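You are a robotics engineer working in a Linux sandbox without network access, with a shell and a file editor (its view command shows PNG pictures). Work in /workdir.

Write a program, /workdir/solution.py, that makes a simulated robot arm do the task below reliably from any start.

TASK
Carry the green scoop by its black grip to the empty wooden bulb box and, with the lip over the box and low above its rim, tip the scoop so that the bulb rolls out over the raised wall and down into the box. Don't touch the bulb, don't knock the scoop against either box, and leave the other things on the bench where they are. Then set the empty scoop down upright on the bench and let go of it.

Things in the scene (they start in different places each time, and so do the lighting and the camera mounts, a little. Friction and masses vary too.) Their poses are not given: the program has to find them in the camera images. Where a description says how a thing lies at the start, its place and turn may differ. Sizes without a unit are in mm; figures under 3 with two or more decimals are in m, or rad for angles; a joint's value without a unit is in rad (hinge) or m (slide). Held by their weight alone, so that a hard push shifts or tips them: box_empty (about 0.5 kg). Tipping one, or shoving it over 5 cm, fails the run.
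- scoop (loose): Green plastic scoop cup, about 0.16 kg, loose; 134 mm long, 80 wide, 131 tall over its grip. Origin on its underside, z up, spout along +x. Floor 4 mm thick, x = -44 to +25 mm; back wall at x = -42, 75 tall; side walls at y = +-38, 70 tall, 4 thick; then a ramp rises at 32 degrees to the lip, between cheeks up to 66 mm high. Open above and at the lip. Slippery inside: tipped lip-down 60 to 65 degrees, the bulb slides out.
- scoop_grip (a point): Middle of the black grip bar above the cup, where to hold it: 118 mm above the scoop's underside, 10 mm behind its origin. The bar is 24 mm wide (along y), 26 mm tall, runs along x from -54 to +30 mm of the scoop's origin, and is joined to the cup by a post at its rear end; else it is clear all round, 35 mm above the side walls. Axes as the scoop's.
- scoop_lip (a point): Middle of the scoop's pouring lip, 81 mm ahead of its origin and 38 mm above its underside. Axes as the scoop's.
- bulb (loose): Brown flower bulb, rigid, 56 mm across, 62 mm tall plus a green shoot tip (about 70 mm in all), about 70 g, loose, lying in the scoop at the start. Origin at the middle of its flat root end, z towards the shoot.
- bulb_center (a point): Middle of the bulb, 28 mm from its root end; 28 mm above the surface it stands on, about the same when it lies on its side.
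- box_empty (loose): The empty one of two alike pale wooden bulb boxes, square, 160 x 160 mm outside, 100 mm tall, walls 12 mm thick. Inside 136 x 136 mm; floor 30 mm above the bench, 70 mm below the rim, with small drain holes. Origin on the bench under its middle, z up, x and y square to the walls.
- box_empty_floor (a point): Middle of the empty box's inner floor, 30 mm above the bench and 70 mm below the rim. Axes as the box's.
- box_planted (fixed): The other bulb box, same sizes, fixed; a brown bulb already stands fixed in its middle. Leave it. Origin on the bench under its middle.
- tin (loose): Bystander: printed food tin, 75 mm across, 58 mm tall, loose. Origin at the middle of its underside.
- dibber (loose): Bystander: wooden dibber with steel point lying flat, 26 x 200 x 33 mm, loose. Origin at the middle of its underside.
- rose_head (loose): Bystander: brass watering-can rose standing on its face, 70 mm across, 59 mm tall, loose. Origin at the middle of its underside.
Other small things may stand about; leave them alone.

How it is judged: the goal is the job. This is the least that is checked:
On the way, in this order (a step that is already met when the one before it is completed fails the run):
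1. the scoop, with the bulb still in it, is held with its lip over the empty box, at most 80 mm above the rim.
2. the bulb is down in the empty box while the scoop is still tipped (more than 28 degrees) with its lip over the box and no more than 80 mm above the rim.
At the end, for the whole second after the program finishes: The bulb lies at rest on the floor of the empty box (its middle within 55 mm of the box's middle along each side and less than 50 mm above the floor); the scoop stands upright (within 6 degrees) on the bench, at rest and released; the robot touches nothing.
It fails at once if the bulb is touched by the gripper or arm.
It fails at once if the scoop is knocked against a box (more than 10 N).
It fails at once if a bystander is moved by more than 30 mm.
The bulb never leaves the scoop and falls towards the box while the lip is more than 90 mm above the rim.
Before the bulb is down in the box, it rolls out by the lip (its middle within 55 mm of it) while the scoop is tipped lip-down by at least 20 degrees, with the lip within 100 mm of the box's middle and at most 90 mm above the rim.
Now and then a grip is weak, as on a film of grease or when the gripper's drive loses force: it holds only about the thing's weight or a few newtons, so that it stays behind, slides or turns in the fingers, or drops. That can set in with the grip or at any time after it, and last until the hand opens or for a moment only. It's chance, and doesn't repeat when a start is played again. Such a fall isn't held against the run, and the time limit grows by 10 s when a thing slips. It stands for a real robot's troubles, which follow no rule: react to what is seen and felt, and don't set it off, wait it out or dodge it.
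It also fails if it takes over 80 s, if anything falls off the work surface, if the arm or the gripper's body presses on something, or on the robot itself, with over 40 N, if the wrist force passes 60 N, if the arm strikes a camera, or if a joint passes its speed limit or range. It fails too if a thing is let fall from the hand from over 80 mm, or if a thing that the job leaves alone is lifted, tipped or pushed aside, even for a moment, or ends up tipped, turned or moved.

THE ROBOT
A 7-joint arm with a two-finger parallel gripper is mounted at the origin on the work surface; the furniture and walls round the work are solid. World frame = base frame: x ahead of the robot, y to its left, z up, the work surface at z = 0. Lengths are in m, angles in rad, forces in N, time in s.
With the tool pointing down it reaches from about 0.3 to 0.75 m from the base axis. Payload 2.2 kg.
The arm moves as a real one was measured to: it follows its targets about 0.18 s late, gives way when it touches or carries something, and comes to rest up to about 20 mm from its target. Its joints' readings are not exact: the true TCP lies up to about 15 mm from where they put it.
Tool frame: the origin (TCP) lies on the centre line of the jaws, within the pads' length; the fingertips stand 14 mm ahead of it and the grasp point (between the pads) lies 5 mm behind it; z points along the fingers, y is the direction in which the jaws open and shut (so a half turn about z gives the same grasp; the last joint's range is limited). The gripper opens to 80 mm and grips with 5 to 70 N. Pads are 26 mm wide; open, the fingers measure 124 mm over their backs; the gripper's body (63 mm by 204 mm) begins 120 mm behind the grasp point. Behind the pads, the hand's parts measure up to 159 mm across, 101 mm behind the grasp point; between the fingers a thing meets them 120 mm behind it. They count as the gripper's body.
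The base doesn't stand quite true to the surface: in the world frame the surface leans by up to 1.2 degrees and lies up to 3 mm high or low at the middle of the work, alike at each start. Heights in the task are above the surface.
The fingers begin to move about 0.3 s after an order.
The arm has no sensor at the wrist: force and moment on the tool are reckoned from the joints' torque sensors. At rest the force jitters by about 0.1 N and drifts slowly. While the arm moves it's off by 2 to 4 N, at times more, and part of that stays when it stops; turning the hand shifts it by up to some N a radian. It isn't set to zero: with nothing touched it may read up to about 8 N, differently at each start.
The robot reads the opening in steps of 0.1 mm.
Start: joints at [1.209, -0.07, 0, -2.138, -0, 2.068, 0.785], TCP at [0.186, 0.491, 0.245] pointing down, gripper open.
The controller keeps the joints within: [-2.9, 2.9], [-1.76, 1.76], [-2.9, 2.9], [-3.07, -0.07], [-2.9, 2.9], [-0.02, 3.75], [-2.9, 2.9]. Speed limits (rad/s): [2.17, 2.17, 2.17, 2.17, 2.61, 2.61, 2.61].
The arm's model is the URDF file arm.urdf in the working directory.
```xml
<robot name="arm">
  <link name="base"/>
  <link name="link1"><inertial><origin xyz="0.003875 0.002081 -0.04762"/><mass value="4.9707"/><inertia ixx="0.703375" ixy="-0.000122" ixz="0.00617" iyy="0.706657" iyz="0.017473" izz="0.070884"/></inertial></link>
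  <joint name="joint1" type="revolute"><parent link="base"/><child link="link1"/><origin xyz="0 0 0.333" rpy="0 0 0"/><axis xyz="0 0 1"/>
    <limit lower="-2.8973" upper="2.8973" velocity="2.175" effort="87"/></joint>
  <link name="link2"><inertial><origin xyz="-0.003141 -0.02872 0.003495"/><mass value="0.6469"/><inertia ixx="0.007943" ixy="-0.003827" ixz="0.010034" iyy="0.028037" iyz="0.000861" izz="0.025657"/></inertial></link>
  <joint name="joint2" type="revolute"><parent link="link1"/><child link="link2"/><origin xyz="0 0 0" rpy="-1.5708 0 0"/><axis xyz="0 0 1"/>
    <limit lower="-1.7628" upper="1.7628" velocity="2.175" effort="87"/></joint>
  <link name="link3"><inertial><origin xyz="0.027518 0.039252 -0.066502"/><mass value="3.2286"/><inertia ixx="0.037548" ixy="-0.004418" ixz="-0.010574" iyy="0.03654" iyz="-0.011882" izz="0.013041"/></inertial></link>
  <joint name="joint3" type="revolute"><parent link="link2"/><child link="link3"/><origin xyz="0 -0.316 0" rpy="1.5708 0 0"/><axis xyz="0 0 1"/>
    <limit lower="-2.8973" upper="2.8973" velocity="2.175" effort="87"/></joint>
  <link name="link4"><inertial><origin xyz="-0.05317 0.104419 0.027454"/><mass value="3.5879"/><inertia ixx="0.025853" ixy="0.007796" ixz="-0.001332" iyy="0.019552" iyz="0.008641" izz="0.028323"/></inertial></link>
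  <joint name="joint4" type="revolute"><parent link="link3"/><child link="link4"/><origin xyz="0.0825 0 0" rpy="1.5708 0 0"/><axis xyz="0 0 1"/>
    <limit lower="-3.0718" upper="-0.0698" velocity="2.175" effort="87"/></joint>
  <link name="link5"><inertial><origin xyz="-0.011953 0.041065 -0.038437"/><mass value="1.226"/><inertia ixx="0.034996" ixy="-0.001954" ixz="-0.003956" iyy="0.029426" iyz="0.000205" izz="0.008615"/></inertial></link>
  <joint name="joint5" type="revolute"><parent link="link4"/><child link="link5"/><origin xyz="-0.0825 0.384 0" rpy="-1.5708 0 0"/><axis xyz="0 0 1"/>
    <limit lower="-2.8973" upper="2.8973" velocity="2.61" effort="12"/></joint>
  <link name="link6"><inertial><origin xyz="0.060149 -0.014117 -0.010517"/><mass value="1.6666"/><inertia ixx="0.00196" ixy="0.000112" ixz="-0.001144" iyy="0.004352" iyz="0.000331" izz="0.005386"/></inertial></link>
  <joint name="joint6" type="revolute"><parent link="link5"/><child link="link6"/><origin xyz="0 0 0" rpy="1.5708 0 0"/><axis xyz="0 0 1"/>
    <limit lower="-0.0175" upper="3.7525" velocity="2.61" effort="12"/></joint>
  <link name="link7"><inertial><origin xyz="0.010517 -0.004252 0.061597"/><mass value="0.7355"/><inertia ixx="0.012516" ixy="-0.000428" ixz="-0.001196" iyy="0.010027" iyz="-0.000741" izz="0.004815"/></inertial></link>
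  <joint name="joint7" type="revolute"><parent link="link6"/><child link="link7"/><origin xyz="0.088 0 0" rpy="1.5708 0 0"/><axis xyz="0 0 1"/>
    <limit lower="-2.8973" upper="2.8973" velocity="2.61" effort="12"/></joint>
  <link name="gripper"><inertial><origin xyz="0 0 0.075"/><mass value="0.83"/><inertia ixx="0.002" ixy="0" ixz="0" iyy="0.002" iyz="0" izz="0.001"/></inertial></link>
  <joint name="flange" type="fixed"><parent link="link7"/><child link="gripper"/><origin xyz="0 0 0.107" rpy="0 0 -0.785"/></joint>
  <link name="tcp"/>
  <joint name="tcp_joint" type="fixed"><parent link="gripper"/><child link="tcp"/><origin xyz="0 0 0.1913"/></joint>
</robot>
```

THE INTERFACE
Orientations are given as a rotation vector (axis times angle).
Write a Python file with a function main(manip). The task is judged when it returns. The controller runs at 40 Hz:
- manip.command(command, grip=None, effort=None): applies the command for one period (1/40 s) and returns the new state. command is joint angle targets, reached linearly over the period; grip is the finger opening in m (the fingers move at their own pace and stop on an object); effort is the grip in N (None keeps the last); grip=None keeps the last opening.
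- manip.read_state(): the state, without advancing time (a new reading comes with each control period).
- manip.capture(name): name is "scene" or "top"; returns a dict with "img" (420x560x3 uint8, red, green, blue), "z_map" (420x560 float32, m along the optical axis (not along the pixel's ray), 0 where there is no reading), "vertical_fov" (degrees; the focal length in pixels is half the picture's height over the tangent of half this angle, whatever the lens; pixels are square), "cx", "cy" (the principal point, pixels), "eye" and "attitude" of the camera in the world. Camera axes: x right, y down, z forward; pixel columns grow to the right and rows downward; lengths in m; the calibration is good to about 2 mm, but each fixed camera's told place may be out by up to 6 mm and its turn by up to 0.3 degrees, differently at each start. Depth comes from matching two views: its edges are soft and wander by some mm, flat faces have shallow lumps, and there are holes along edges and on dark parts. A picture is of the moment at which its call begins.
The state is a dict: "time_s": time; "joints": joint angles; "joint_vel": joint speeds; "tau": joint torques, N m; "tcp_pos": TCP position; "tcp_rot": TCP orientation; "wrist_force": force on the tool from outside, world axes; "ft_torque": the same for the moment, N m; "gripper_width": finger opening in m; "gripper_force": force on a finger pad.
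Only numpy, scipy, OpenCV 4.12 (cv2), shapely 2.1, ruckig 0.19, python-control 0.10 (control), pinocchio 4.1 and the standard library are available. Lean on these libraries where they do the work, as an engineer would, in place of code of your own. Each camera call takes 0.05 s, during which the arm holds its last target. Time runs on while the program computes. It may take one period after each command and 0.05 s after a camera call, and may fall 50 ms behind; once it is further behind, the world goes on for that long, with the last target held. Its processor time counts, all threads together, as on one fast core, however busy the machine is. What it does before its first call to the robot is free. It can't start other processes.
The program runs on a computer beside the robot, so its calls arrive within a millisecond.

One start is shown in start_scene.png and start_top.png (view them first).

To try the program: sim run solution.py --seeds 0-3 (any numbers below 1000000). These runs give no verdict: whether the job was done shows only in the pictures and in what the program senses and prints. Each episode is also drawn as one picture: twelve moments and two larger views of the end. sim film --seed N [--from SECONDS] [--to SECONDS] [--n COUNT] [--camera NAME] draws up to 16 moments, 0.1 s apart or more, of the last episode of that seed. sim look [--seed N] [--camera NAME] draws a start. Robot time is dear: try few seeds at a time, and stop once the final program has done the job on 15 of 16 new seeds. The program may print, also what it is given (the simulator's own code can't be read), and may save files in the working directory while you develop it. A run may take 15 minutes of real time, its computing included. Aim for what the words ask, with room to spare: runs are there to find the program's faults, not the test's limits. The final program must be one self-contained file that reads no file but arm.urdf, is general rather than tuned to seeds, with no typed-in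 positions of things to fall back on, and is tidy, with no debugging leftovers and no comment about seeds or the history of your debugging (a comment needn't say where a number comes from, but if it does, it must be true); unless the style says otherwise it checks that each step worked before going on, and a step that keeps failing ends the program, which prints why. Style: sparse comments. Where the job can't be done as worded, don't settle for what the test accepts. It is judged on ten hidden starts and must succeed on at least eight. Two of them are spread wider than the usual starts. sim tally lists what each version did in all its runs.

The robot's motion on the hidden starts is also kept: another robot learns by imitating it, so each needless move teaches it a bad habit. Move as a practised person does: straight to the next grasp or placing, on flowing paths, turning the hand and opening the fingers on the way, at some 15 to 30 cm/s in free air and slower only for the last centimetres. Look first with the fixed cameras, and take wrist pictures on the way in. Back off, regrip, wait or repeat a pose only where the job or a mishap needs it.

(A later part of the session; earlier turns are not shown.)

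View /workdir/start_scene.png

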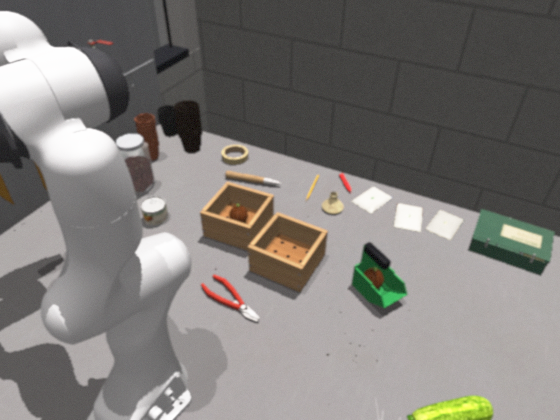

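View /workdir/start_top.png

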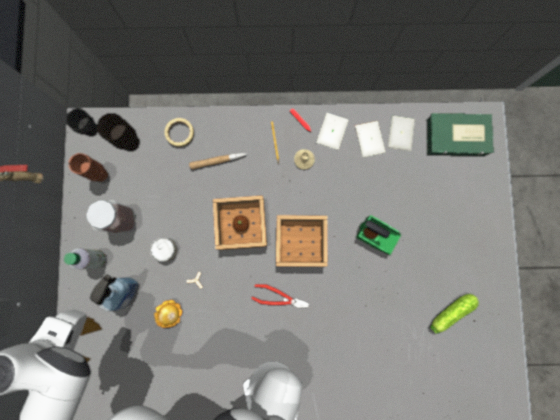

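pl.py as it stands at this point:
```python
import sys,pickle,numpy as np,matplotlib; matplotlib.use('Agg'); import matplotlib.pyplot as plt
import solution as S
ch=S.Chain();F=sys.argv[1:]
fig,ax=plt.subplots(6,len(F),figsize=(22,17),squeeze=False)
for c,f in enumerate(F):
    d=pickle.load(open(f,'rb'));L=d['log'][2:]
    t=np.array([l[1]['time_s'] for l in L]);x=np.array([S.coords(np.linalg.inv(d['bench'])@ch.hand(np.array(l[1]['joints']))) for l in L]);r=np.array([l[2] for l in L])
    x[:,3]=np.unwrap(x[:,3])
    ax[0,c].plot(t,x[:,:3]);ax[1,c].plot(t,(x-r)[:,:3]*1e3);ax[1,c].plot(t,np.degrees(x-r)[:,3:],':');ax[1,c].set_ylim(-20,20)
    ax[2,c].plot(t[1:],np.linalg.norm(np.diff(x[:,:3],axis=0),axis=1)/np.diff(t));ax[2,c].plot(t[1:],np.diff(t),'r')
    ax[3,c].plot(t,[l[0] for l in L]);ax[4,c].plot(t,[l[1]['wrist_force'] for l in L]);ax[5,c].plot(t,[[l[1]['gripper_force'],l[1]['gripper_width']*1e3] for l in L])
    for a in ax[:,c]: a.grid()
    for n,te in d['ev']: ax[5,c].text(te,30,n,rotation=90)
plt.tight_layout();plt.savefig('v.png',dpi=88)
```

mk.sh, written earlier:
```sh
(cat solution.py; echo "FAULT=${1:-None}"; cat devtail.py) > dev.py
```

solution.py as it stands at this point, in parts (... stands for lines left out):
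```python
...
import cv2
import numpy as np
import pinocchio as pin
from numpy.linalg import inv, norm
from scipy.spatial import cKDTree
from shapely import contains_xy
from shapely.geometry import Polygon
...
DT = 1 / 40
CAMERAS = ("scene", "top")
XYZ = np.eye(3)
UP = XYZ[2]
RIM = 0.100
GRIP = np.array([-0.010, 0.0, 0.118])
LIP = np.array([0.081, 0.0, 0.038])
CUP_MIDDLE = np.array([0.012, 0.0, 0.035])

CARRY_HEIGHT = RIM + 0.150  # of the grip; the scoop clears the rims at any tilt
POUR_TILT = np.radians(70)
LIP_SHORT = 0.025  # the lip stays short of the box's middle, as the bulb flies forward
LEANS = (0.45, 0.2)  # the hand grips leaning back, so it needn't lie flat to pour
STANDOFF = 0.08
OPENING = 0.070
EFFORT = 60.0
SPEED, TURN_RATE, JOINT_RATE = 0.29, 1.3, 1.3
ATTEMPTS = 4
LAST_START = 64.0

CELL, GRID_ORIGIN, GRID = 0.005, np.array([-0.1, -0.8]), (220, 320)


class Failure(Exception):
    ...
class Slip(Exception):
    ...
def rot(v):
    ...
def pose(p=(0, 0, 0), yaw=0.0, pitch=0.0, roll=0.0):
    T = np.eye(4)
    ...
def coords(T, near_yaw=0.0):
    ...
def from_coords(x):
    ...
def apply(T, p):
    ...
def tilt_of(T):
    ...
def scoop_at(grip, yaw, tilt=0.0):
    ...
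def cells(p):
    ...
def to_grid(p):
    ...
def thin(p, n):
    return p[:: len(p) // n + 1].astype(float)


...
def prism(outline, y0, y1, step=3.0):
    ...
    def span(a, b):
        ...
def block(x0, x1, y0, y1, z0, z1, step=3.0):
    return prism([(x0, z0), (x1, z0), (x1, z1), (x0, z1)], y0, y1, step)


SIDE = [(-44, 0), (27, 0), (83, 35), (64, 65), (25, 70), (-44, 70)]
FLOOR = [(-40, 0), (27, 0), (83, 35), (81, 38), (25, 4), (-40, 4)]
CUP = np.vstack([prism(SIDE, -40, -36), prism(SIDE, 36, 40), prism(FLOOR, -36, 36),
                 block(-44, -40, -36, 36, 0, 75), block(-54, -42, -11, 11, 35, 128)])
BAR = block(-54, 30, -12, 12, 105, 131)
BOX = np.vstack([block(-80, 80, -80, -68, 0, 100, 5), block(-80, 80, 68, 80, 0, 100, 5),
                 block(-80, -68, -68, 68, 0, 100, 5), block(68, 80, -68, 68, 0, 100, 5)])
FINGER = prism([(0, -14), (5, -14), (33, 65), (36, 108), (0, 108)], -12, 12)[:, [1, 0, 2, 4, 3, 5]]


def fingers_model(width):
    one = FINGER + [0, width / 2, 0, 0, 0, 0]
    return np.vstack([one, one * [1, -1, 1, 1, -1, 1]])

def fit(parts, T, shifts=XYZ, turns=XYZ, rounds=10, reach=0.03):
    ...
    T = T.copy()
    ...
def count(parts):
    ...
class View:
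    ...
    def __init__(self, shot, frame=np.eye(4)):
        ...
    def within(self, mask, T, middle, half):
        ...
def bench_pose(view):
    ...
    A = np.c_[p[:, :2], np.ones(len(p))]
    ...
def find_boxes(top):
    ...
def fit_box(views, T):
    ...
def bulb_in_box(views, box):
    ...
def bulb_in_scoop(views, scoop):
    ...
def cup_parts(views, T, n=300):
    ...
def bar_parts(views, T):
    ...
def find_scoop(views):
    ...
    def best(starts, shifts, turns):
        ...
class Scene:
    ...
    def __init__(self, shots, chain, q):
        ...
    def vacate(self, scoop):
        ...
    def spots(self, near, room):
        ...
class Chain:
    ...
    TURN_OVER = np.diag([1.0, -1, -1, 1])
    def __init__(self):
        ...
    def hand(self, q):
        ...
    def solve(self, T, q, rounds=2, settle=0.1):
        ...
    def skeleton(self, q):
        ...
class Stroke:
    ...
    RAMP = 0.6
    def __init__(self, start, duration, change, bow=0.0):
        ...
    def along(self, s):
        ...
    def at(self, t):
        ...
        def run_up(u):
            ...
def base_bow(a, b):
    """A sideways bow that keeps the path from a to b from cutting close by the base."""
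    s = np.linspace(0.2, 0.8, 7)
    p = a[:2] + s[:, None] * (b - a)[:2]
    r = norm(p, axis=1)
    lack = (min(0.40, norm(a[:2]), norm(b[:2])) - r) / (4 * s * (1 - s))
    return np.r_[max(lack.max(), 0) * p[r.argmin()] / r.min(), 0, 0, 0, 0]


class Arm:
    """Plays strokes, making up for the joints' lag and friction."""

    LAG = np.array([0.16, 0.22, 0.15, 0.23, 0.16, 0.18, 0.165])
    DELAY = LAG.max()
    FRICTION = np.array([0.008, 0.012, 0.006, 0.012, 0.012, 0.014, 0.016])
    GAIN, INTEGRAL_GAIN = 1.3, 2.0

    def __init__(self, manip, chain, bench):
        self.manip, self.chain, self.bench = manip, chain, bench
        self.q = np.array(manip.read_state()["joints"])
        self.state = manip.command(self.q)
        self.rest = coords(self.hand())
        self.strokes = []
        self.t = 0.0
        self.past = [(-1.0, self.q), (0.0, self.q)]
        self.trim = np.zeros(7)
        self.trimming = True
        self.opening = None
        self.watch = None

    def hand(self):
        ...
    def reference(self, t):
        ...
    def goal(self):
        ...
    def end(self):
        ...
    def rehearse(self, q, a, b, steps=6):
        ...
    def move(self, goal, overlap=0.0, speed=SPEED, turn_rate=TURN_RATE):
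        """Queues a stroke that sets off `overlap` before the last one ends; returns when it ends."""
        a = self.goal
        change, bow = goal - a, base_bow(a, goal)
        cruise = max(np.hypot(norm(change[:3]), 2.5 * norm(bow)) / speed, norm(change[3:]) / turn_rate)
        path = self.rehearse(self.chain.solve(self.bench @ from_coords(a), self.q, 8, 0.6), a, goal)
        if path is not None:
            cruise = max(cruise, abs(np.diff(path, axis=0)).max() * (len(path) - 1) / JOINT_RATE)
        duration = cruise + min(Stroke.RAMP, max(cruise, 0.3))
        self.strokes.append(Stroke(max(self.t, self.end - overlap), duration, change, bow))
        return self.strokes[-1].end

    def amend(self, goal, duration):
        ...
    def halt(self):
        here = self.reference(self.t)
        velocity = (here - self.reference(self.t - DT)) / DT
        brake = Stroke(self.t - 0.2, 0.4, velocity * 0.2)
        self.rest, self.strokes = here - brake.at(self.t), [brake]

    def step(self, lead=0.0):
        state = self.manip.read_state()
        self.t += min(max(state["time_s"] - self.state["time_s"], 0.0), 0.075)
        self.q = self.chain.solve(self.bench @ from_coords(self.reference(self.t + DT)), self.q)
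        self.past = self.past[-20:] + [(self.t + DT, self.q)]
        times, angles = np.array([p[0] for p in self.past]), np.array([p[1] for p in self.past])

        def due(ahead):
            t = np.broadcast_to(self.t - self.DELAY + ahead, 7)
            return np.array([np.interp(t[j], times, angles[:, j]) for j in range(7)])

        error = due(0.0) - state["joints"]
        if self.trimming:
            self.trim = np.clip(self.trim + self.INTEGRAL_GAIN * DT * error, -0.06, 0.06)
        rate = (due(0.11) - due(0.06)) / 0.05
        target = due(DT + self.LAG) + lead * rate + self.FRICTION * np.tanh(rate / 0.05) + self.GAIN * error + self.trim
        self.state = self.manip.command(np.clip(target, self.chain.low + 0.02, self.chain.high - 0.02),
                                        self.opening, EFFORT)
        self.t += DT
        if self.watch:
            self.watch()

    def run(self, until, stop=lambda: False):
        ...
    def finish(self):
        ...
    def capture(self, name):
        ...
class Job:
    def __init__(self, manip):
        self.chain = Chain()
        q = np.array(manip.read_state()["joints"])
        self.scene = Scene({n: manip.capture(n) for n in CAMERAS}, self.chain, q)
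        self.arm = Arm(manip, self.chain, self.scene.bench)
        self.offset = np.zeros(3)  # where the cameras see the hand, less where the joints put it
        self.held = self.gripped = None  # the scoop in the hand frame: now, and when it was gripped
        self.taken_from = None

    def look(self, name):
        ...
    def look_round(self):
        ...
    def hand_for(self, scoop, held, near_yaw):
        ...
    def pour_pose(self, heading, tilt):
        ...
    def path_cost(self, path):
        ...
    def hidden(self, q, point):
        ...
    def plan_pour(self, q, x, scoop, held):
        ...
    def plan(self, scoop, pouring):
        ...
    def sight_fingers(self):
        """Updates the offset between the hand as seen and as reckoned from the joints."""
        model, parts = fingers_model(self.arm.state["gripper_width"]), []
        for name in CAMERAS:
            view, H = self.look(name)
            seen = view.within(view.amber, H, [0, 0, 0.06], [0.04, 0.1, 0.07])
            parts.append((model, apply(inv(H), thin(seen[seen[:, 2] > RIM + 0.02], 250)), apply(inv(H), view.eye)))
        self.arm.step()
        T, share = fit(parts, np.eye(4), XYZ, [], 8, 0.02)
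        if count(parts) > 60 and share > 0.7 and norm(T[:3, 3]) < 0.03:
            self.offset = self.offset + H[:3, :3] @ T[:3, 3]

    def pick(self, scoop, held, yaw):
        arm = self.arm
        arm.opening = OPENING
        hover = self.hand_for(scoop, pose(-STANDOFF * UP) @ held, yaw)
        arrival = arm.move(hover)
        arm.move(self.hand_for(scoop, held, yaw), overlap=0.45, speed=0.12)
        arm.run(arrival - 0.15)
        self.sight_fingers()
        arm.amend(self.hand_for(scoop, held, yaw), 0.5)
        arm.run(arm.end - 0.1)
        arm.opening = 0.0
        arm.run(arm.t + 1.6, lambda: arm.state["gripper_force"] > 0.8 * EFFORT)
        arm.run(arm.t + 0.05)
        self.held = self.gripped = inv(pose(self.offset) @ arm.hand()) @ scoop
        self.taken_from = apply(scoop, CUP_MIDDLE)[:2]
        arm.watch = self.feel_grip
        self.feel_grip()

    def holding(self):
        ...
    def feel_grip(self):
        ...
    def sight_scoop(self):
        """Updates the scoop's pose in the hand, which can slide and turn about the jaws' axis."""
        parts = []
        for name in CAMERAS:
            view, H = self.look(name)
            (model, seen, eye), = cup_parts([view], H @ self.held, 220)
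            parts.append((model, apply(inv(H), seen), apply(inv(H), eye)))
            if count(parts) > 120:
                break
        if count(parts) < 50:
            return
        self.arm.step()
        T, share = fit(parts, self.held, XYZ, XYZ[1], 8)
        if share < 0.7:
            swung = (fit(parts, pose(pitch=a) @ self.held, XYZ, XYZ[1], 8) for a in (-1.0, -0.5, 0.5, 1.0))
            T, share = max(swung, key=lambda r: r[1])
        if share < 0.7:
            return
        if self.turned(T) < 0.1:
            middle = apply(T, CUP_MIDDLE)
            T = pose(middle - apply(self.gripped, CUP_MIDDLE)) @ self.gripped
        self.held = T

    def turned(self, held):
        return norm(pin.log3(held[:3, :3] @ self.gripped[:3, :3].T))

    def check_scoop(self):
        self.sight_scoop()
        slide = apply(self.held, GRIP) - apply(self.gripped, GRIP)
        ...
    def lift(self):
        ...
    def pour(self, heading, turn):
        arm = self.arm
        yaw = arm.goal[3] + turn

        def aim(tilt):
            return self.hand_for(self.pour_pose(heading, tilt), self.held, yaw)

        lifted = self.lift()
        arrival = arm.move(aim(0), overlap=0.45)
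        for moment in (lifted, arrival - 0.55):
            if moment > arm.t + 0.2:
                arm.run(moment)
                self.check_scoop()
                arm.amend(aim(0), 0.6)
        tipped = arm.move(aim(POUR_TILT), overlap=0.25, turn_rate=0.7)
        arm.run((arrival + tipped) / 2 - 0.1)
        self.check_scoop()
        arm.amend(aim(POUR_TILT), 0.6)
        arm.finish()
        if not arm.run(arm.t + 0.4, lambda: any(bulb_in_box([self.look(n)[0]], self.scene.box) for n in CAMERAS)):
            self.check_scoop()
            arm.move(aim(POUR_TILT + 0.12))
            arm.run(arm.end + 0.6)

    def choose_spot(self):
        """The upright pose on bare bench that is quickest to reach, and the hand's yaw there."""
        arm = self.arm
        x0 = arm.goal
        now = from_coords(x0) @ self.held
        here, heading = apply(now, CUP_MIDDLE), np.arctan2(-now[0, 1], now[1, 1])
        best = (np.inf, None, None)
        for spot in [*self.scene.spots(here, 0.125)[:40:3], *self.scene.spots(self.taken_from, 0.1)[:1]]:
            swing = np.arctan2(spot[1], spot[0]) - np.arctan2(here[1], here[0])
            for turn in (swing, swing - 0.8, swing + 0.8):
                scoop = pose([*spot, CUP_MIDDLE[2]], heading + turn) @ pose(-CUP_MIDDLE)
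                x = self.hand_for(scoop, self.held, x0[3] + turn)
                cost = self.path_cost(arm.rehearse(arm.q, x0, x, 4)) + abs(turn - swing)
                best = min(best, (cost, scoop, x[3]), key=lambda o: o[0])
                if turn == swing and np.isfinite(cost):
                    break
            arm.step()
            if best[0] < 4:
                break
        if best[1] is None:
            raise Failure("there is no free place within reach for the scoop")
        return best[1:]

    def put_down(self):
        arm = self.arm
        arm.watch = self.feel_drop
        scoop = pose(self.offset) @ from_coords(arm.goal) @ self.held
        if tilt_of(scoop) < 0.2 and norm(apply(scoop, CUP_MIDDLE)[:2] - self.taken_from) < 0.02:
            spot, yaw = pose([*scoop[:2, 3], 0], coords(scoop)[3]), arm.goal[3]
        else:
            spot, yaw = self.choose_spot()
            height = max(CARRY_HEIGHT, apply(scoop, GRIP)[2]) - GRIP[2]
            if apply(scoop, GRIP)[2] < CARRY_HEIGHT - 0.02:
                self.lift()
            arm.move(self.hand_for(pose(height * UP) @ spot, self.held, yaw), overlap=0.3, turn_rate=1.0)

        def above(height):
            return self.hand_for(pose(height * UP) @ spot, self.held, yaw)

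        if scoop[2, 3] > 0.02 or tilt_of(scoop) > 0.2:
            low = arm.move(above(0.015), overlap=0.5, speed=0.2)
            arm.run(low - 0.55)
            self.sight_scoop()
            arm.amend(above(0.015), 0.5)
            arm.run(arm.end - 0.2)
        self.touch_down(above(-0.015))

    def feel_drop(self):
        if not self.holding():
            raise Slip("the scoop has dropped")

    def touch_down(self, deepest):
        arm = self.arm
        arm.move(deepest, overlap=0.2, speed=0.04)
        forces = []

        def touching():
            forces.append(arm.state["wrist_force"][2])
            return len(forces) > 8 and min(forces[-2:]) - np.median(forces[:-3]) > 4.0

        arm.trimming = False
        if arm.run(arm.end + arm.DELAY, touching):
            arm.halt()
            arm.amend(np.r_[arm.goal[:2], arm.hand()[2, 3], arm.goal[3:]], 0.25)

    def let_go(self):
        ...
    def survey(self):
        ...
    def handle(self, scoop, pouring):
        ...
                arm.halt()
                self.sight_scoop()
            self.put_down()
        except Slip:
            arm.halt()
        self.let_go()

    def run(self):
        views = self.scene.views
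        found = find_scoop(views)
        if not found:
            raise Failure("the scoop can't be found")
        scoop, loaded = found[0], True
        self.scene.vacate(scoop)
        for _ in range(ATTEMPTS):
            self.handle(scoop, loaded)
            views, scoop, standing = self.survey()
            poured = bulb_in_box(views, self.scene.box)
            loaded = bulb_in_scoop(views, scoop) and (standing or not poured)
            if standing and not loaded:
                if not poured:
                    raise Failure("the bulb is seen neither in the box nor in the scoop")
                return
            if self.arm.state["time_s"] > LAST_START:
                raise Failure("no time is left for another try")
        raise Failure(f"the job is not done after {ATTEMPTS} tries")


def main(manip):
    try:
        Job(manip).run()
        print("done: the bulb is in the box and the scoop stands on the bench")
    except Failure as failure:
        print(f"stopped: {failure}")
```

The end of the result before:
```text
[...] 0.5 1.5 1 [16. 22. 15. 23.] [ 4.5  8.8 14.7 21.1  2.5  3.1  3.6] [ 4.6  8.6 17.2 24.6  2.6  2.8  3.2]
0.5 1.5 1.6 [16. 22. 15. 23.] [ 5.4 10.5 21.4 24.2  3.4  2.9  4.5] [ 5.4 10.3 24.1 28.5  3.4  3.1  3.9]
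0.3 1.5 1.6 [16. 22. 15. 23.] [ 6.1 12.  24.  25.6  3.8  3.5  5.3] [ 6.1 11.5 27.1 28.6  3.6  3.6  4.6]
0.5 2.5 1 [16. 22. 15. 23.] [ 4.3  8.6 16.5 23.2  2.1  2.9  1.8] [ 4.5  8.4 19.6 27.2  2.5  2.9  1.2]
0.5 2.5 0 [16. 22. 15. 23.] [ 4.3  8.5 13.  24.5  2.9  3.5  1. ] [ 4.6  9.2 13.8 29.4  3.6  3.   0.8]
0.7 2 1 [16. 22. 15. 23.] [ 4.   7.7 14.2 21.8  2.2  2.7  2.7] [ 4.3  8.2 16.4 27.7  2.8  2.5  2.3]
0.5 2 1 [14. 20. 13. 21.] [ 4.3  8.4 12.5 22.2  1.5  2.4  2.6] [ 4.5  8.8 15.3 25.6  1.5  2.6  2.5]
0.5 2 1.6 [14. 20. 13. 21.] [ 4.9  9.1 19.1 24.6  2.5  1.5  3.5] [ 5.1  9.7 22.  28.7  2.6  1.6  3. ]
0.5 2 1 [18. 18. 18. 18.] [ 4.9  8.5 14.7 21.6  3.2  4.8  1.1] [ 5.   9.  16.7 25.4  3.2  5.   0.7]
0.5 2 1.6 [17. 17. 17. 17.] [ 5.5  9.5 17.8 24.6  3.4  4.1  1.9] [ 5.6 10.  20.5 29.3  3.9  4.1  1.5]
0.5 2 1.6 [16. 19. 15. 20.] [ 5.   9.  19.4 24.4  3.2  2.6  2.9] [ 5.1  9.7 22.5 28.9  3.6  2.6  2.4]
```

```bash
cd /workdir; python3 - <<'E'
s=open('solution.py').read()
def rep(a,b):
    global s
    assert s.count(a)==1,a
    s=s.replace(a,b)
def between(a,b,new):
    global s
    i=s.index(a);j=s.index(b,i);s=s[:i]+new+s[j:]
rep("return p[:: len(p) // n + 1].astype(float)","return p[np.linspace(0, len(p) - 1, min(n, len(p))).astype(int)].astype(float)")
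rep("(5, -14), (33, 65), (36, 108), (0, 108)]","(7, -14), (33, 62), (36, 106), (0, 106)]")
rep("LAG = np.array([0.16, 0.22, 0.15, 0.23, 0.16, 0.18, 0.165])","LAG = np.array([0.145, 0.205, 0.14, 0.215, 0.15, 0.165, 0.155])")
rep("[0.008, 0.012, 0.006, 0.012, 0.012, 0.014, 0.016]","[0.006, 0.009, 0.005, 0.009, 0.01, 0.011, 0.013]")
rep("GAIN, INTEGRAL_GAIN = 1.3, 2.0","GAIN, INTEGRAL_GAIN = 0.5, 2.0")
rep("        self.q = np.array(manip.read_state()[\"joints\"])\n        self.state","        self.q = self.q_goal = np.array(manip.read_state()[\"joints\"])\n        self.state")
rep("""        path = self.rehearse(self.chain.solve(self.bench @ from_coords(a), self.q, 8, 0.6), a, goal)
        if path is not None:
""","""        start = self.chain.solve(self.bench @ from_coords(a), self.q_goal, 4, 0.6)
        path = self.rehearse(start, a, goal)
        if path is not None:
            self.q_goal = path[-1]
""")
rep("self.rest, self.strokes = here - brake.at(self.t), [brake]","self.rest, self.strokes, self.q_goal = here - brake.at(self.t), [brake], self.q")
rep("""        self.t += DT
        if self.watch:""","""        self.t += DT
        if min(norm(s["wrist_force"]) for s in (state, self.state)) > FORCE_LIMIT:
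            self.manip.command(self.state["joints"])
            raise Failure("the arm has run into something")
        if self.watch:""")
rep("ATTEMPTS = 4","FORCE_LIMIT = 36.0\nATTEMPTS = 4")
rep("        self.taken_from = None\n","        self.home = None  # where the scoop last stood\n")
rep("        self.taken_from = apply(scoop, CUP_MIDDLE)[:2]\n","")
rep("T, share = fit(parts, np.eye(4), XYZ, [], 8, 0.02)","T, share = fit(parts, np.eye(4), XYZ[:2], [], 8, 0.02)")
rep('"""Updates the offset between the hand as seen and as reckoned from the joints."""','"""Updates the sideways offset between the hand as seen and as reckoned from the joints."""')
rep("        hover = self.hand_for(scoop, pose(-STANDOFF * UP) @ held, yaw)\n","        standoff = STANDOFF + max(GRIP[2] - apply(scoop, GRIP)[2], 0)\n        hover = self.hand_for(scoop, pose(-standoff * UP) @ held, yaw)\n")
between("        T, share = fit(parts, self.held, XYZ, XYZ[1], 8)","    def turned(","""        T, share = fit(parts, self.held, XYZ, [], 6)
        if share < 0.9:
            swings = (0,) if share > 0.75 else (0, -1.0, -0.5, 0.5, 1.0)
            swung = max((fit(parts, pose(pitch=a) @ self.held, XYZ, XYZ[1], 8) for a in swings), key=lambda r: r[1])
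            if swung[1] > share + 0.06:
                T, share = swung
        if share > 0.7:
            self.held = T

""")
rep("if count(parts) > 120:","if count(parts) > 160:")
between("    def choose_spot(self):","    def feel_drop(",'''    def choose_spot(self):
        """An upright pose on bare bench that is quick to reach, and the hand's yaw there."""
        arm = self.arm
        x0 = arm.goal
        now = from_coords(x0) @ self.held
        here, heading = apply(now, CUP_MIDDLE), np.arctan2(-now[0, 1], now[1, 1])
        options = []

        def consider(scoop, turn, penalty=0.0):
            x = self.hand_for(scoop, self.held, x0[3] + turn)
            options.append((self.path_cost(arm.rehearse(arm.q, x0, x, 6)) + abs(turn) + penalty, scoop, x[3]))

        for spot in self.scene.spots(here, ROOM)[:60:6]:
            for turn in (0.0, -0.7, 0.7):
                consider(pose([*spot, CUP_MIDDLE[2]], heading + turn) @ pose(-CUP_MIDDLE), turn)
        turn = coords(self.home, heading)[3] - heading
        for t in (turn, turn - 2 * np.pi * np.sign(turn)):
            consider(self.home, t, 3.0)
        cost, scoop, yaw = min(options, key=lambda o: o[0])
        if not np.isfinite(cost):
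            raise Failure("there is no free place within reach for the scoop")
        return scoop, yaw

    def put_down(self):
        arm = self.arm
        arm.watch = self.feel_drop
        scoop = pose(self.offset) @ from_coords(arm.goal) @ self.held
        grip = apply(scoop, GRIP)

        def above(height):
            return self.hand_for(pose(height * UP) @ spot, self.held, yaw)

        if tilt_of(scoop) < 0.35 and norm((grip - apply(self.home, GRIP))[:2]) < 0.02:
            spot, yaw = scoop_at([*grip[:2], GRIP[2]], coords(scoop)[3]), arm.goal[3]
        else:
            spot, yaw = self.choose_spot()
            if grip[2] < CARRY_HEIGHT - 0.015 or grip[2] < CARRY_HEIGHT + 0.03 and arm.strokes == []:
                self.lift()
            arm.move(above(CARRY_HEIGHT - GRIP[2]), overlap=0.3, turn_rate=1.0)
        if arm.goal[2] > above(0.02)[2]:
            low = arm.move(above(0.012), overlap=0.5, speed=0.2)
            arm.run(low - 0.55)
            self.sight_scoop()
            arm.amend(above(0.012), 0.5)
            arm.run(arm.end - 0.2)
        self.touch_down(above(-0.015))

''')
rep("if grip[2] < CARRY_HEIGHT - 0.015 or grip[2] < CARRY_HEIGHT + 0.03 and arm.strokes == []:\n                self.lift()","if grip[2] < CARRY_HEIGHT - 0.015:\n                self.lift()")
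rep("STANDOFF = 0.08","STANDOFF = 0.08\nROOM = 0.125  # bare bench round the cup's middle where it is set down")
rep("speed=0.04)","speed=0.03)")
rep("""                    self.lift()
                    self.taken_from = np.full(2, 9.0)
""","""                    arm.run(self.lift() - 0.3)
""")
between("    def run(self):\n        views","def main(",'''    def run(self):
        found = find_scoop(self.scene.views)
        if not found:
            raise Failure("the scoop can't be found")
        scoop = self.home = found[0]
        self.scene.vacate(scoop)
        loaded = True
        for _ in range(ATTEMPTS):
            self.handle(scoop, loaded)
            views, scoop, standing = self.survey()
            poured = bulb_in_box(views, self.scene.box)
            loaded = not poured and bulb_in_scoop(views, scoop)
            if standing:
                if poured:
                    return
                if not loaded:
                    raise Failure("the bulb is seen neither in the box nor in the scoop")
                self.home = scoop
            if self.arm.state["time_s"] > LAST_START:
                raise Failure("no time is left for another try")
        raise Failure(f"the job is not done after {ATTEMPTS} tries")


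''')
open('solution.py','w').write(s)
E
rm data/r_*; sh mk.sh; sim run dev.py --seeds 3-10
```

```text
seed 3: ran (16.95 s, 0.62 s of it while the program computed)
  peaks (forces smoothed over 0.04 s; joint_speed as a share of its limit): {'wrist_N': 3.99, 'joint_speed': 0.43}
  printed:
    0.5 plan lean 0.45 spin -1.11 [65.4 60. ] [ 405.2 -326.     0. ] [ 5.4 -0.   0. ] 
    4.0 sight_fingers [-0.3  1.5 -0.1] n=[250, 250] s=0.98
    6.8 sight_scoop [ 4.   0.3 -0.4] 0 n=[220] s=0.98
    7.2 sight_scoop [ 5.8 -0.3 -0.3] 0 n=[220] s=0.95
    8.8 sight_scoop [ 7.1  0.3 -0.9] 0 n=[220] s=0.97
    10.3 choose_spot [ 635.  -270.9] 
    12.3 sight_scoop [ 7.1 -2.3 -3.5] 0 n=[220] s=0.91
    12.7 touch_down 0.9 
    15.3 survey [ 638.5 -273.9    0. ] [67.6 -0.   0. ] True True False 
    done: the bulb is in the box and the scoop stands on the bench
    data/r_53_-4.pkl
seed 4: ran (17.31 s, 0.53 s of it while the program computed)
  peaks (forces smoothed over 0.04 s; joint_speed as a share of its limit): {'wrist_N': 4.52, 'joint_speed': 0.42}
  printed:
    0.5 plan lean 0.45 spin -0.45 [-116.7   20. ] [ 530.5 -338.1    0. ] [-136.7    0.     0. ] 
    4.0 sight_fingers [ 1.1 12.9 -4.5] n=[250, 107] s=0.86
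    6.9 sight_scoop [-4.4 -3.2  0.2] 0 n=[220] s=0.96
    7.5 sight_scoop [-4.8 -0.1 -1.1] 0 n=[220] s=0.97
    9.1 sight_scoop [-9.5  0.8  1.7] 0 n=[220] s=0.95
    10.6 choose_spot [ 525.4 -389.3] 
    12.6 sight_scoop [-2.8 -0.  -0.5] 0 n=[220] s=0.96
    13.0 touch_down 1.5 
    15.8 survey [ 528.9 -394.4    0. ] [-116.    0.    0.] True True False 
    done: the bulb is in the box and the scoop stands on the bench
    data/r_57_-13.pkl
seed 5: ran (18.74 s, 0.59 s of it while the program computed)
  peaks (forces smoothed over 0.04 s; joint_speed as a share of its limit): {'wrist_N': 6.38, 'joint_speed': 0.55}
  printed:
    0.4 plan lean 0.45 spin -0.15 [100.6  40. ] [ 525.7 -466.9    0. ] [60.6 -0.   0. ] 
    4.7 sight_fingers [-0.6  2.5  0.9] n=[158, 250] s=0.97
    7.5 sight_scoop [ 4.8 -5.6  1.1] 0 n=[220] s=0.95
    8.8 sight_scoop [ 3.1 -3.4  4.8] 0 n=[220] s=0.96
    10.3 sight_scoop [1.4 0.7 1. ] 0 n=[220] s=0.95
    11.8 choose_spot [ 362.2 -171.8] 
    14.2 sight_scoop [ 3.  -7.3  4.8] 0 n=[220] s=0.96
    14.6 touch_down 3.4 
    17.2 survey [ 364.3 -179.7    0. ] [100.7  -0.    0. ] True True False 
    done: the bulb is in the box and the scoop stands on the bench
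    data/r_48_11.pkl
seed 6: ran (18.68 s, 0.53 s of it while the program computed)
  peaks (forces smoothed over 0.04 s; joint_speed as a share of its limit): {'wrist_N': 7.8, 'joint_speed': 0.5}
  printed:
    0.4 plan lean 0.45 spin 0.63 [125.3  20. ] [ 439.1 -357.2    0. ] [105.3  -0.    0. ] 
    4.3 sight_fingers [7.6 6.8 2.4] n=[250, 117] s=0.96
    7.1 sight_scoop [-0.  -2.6  1. ] 0 n=[220] s=0.95
    8.6 sight_scoop [7.9 2.5 0.2] 0 n=[220] s=0.95
    10.1 sight_scoop [15.7  6.5  4. ] 0 n=[220] s=0.94
    11.6 choose_spot [ 326.9 -189.8] 
    14.1 sight_scoop [ 3.3 -1.2  0.8] 0 n=[220] s=0.95
    14.5 touch_down 1.4 
    17.2 survey [ 328.4 -192.2    0. ] [125.7  -0.    0. ] True True False 
    done: the bulb is in the box and the scoop stands on the bench
    data/r_62_21.pkl
seed 7: ran (17.62 s, 1.02 s of it while the program computed)
  peaks (forces smoothed over 0.04 s; joint_speed as a share of its limit): {'wrist_N': 6.21, 'joint_speed': 0.54}
  printed:
    0.7 plan lean 0.2 spin 0.8 [115.   0.] [ 625.3 -274.1    0. ] [115.  -0.   0.] 
    4.6 sight_fingers [-0.6  2.2  0.5] n=[69, 52] s=0.97
    7.5 sight_scoop [ 5.  -5.5  4.1] 0 n=[220] s=0.97
    7.8 sight_scoop [ 0.1 -4.2  2.8] 0 n=[220] s=0.94
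    9.4 sight_scoop [4.3 2.6 6.4] 0 n=[220] s=0.94
    10.9 choose_spot [545.1 249.1] 
    12.9 sight_scoop [-0.2  4.4  4.5] 0 n=[220] s=0.91
    13.3 touch_down 2.3 
    16.0 survey [555.9 242.6   0. ] [114.8  -0.    0. ] True True False 
    done: the bulb is in the box and the scoop stands on the bench
    data/r_53_1.pkl
seed 8: ran (20.32 s, 0.52 s of it while the program computed)
  peaks (forces smoothed over 0.04 s; joint_speed as a share of its limit): {'wrist_N': 11.41, 'joint_speed': 0.75}
  printed:
    0.4 plan lean 0.45 spin -1.72 [170.8  20. ] [ 581.5 -304.3    0. ] [150.8  -0.    0. ] 
    4.2 sight_fingers [ 8.1  3.1 -3.9] n=[250, 154] s=0.85
    7.0 sight_scoop [-1.1  7.1  5.1] 0 n=[220] s=0.96
    8.6 sight_scoop [-7.9  6.4  2.1] 0 n=[220] s=0.98
    10.4 sight_scoop [-10.9   2.8   7.1] 0 n=[220] s=0.97
    12.2 choose_spot [ 291.8 -241.9] 
    15.8 sight_scoop [0.7 7.7 3.8] 0 n=[220] s=1.00
    16.1 touch_down -0.2 
    18.8 survey [ 293.4 -244.     0. ] [171.6  -0.    0. ] True True False 
    done: the bulb is in the box and the scoop stands on the bench
    data/r_48_19.pkl
seed 9: ran (17.76 s, 0.56 s of it while the program computed)
  peaks (forces smoothed over 0.04 s; joint_speed as a share of its limit): {'wrist_N': 4.75, 'joint_speed': 0.5}
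  printed:
    0.5 plan lean 0.45 spin -1.76 [-71.3 -40. ] [ 552.8 -285.6    0. ] [-31.3   0.    0. ] 
    3.9 sight_fingers [ 0.5  5.2 -1. ] n=[155, 48] s=0.99
    6.7 sight_scoop [ 0.9  3.3 -2.2] 0 n=[220] s=0.95
    7.9 sight_scoop [ 1.  -1.   1.2] 0 n=[220] s=0.95
    9.4 sight_scoop [-1.   0.3  2. ] 0 n=[220] s=0.97
    10.9 choose_spot [ 556.2 -348.6] 
    12.9 sight_scoop [-1.   2.  -0.5] 0 n=[220] s=0.97
    13.3 touch_down 0.5 
    16.2 survey [ 558.3 -347.7    0. ] [-70.2   0.    0. ] True True False 
    done: the bulb is in the box and the scoop stands on the bench
    data/r_52_-10.pkl
seed 10: ran (18.02 s, 0.53 s of it while the program computed)
  peaks (forces smoothed over 0.04 s; joint_speed as a share of its limit): {'wrist_N': 3.74, 'joint_speed': 0.38}
  printed:
    0.5 plan lean 0.45 spin 0.81 [-64.4   0. ] [ 468.1 -344.2    0. ] [-64.4   0.    0. ] 
    4.0 sight_fingers [-2.5  5.9 -3.1] n=[250, 9] s=0.96
    6.8 sight_scoop [ 1.8 -5.  -1.5] 0 n=[220] s=0.97
    8.1 sight_scoop [-0.4  0.6 -1.8] 0 n=[217] s=0.92
    9.7 sight_scoop [ 5.9 -2.   2.9] 0 n=[66, 0] s=0.94
    11.2 choose_spot [ 454.8 -389.2] 
    13.4 sight_scoop [-5.  -5.  -1.9] 0 n=[220] s=0.96
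    13.8 touch_down 1.0 
    16.5 survey [ 455.6 -388.     0. ] [-65.1   0.    0. ] True True False 
    done: the bulb is in the box and the scoop stands on the bench
    data/r_48_5.pkl
seed 3 drawn, picture: /workdir/pics/film_25_3.png
seed 4 drawn, picture: /workdir/pics/film_25_4.png
seed 5 drawn, picture: /workdir/pics/film_25_5.png
seed 6 drawn, picture: /workdir/pics/film_25_6.png
seed 7 drawn, picture: /workdir/pics/film_25_7.png
seed 8 drawn, picture: /workdir/pics/film_25_8.png
seed 9 drawn, picture: /workdir/pics/film_25_9.png
seed 10 drawn, picture: /workdir/pics/film_25_10.png
8 run
```

```bash
cd /workdir; python3 pl.py data/r_53_-4.pkl data/r_48_19.pkl data/r_53_1.pkl; sim film --seed 8 --from 9 --to 13.5 --n 16 --camera scene
```

View /workdir/v.png

View /workdir/pics/film_25_8.png

```text
picture: /workdir/pics/part_0_8.png
```

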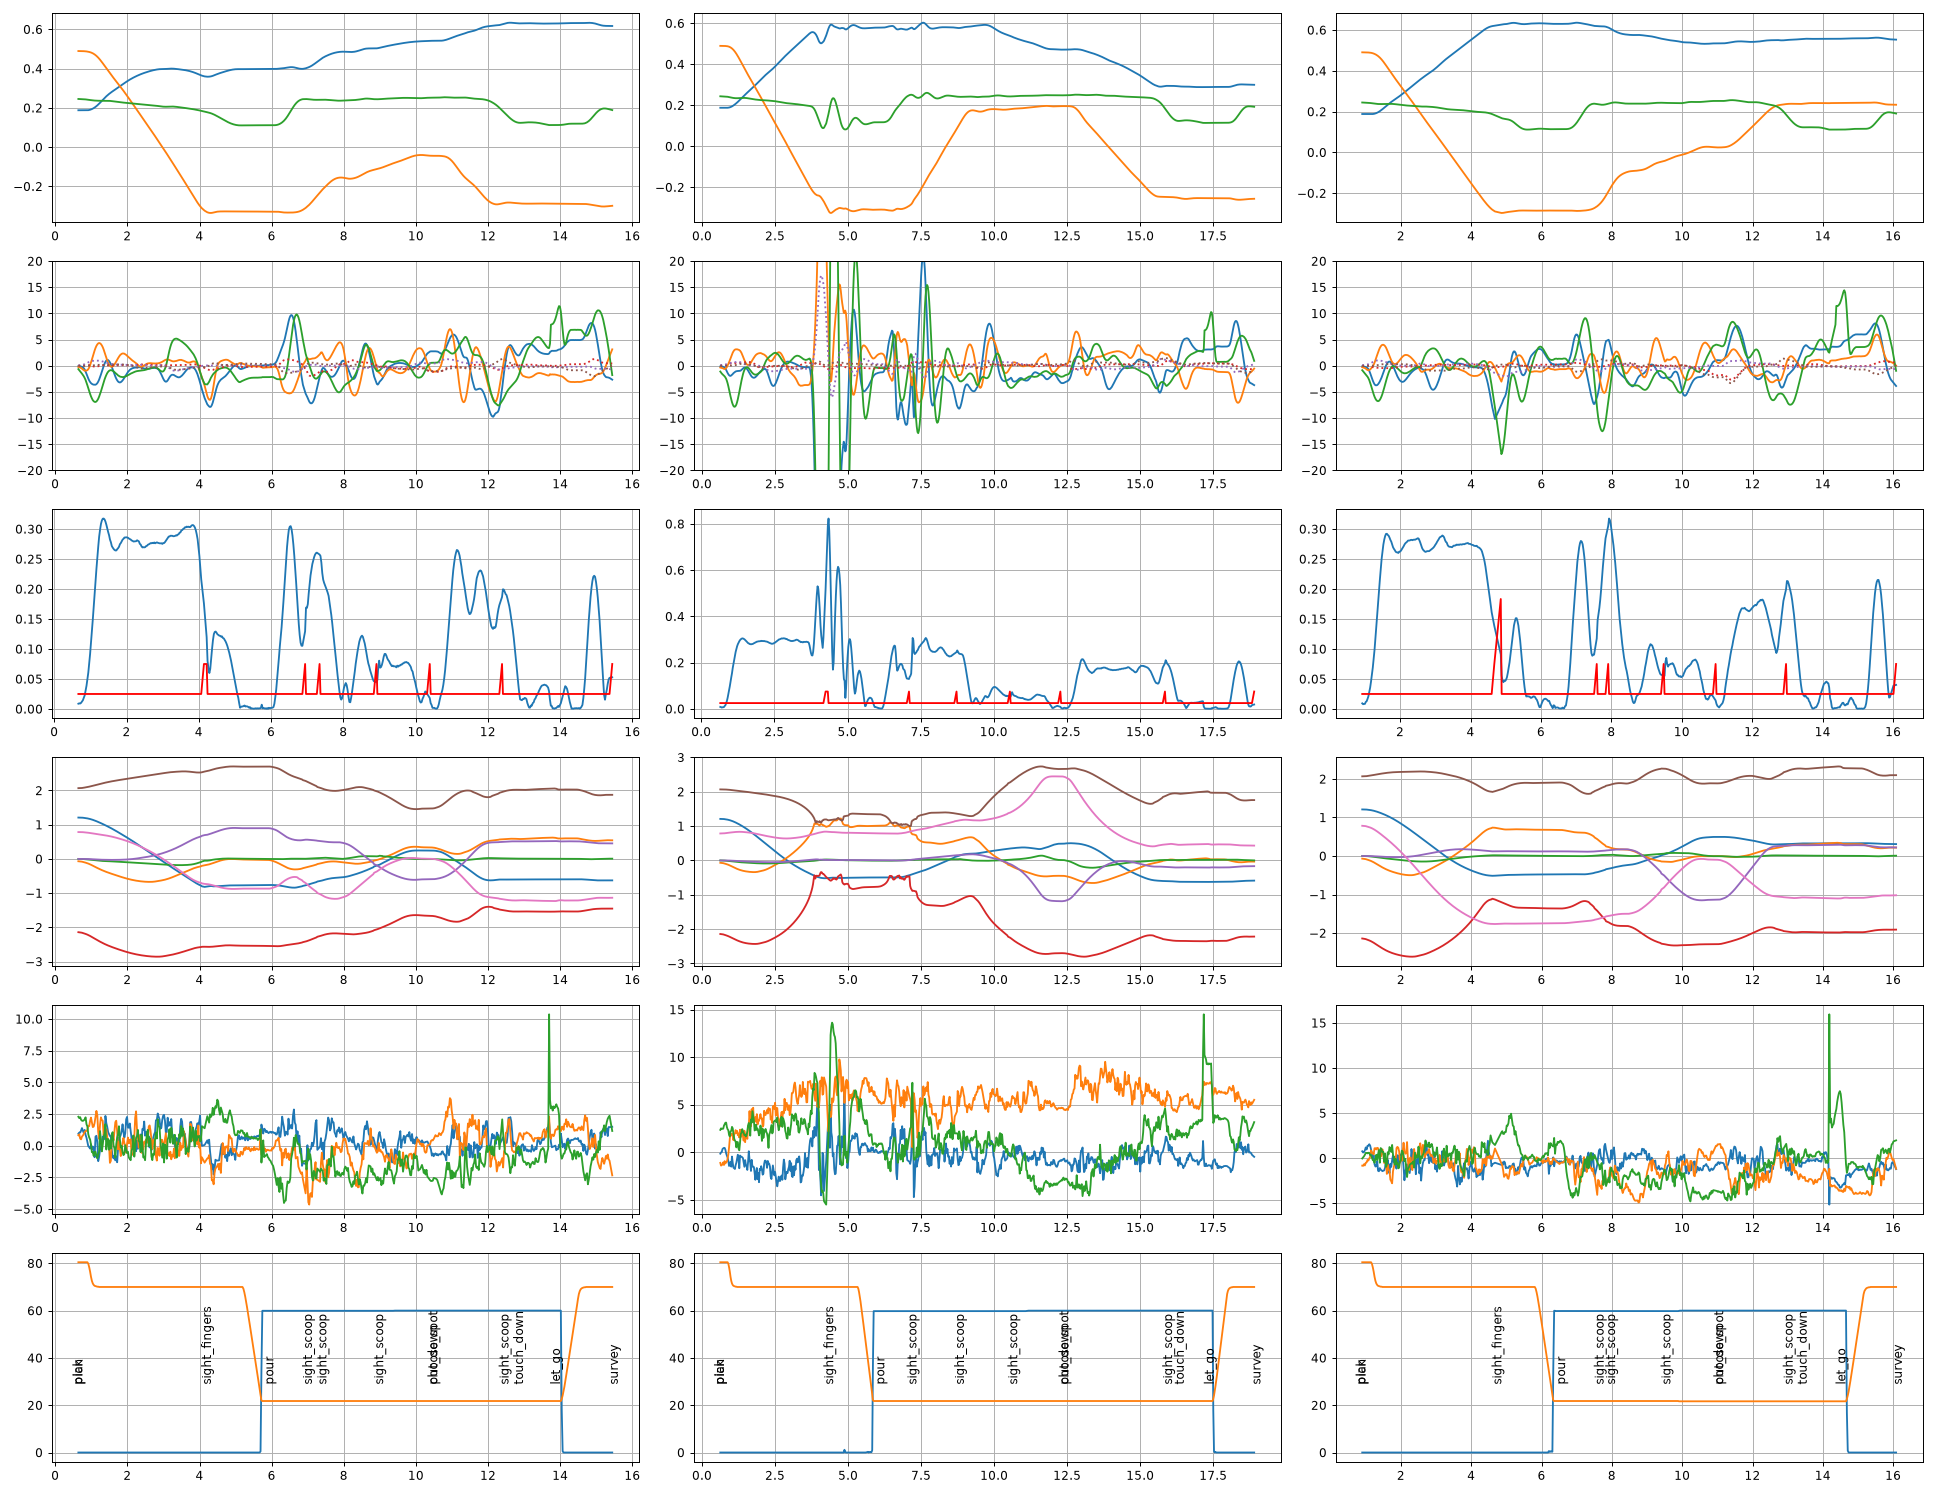

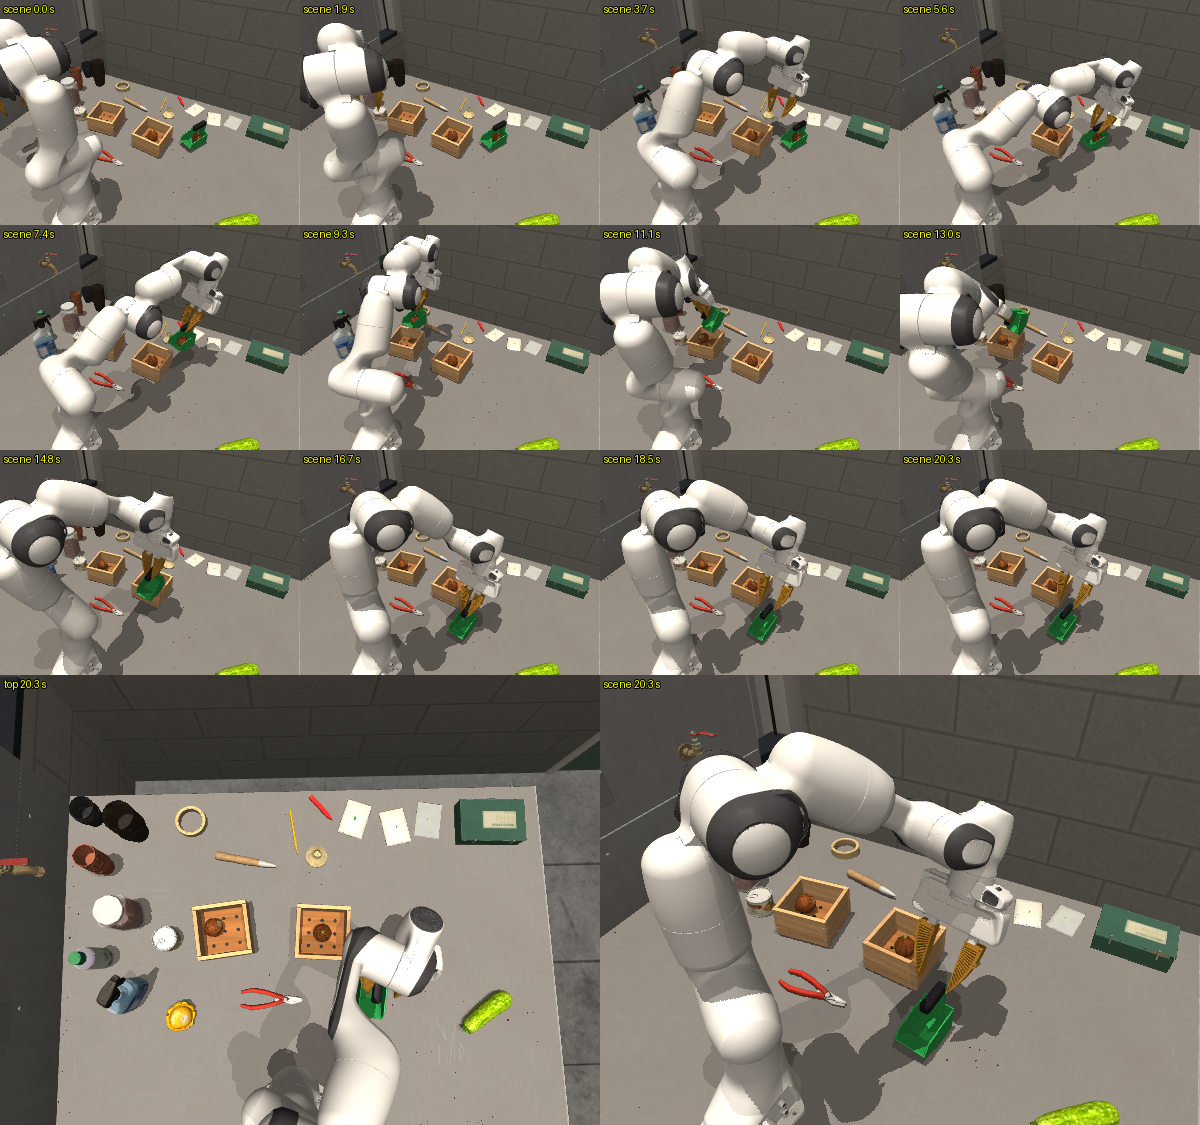

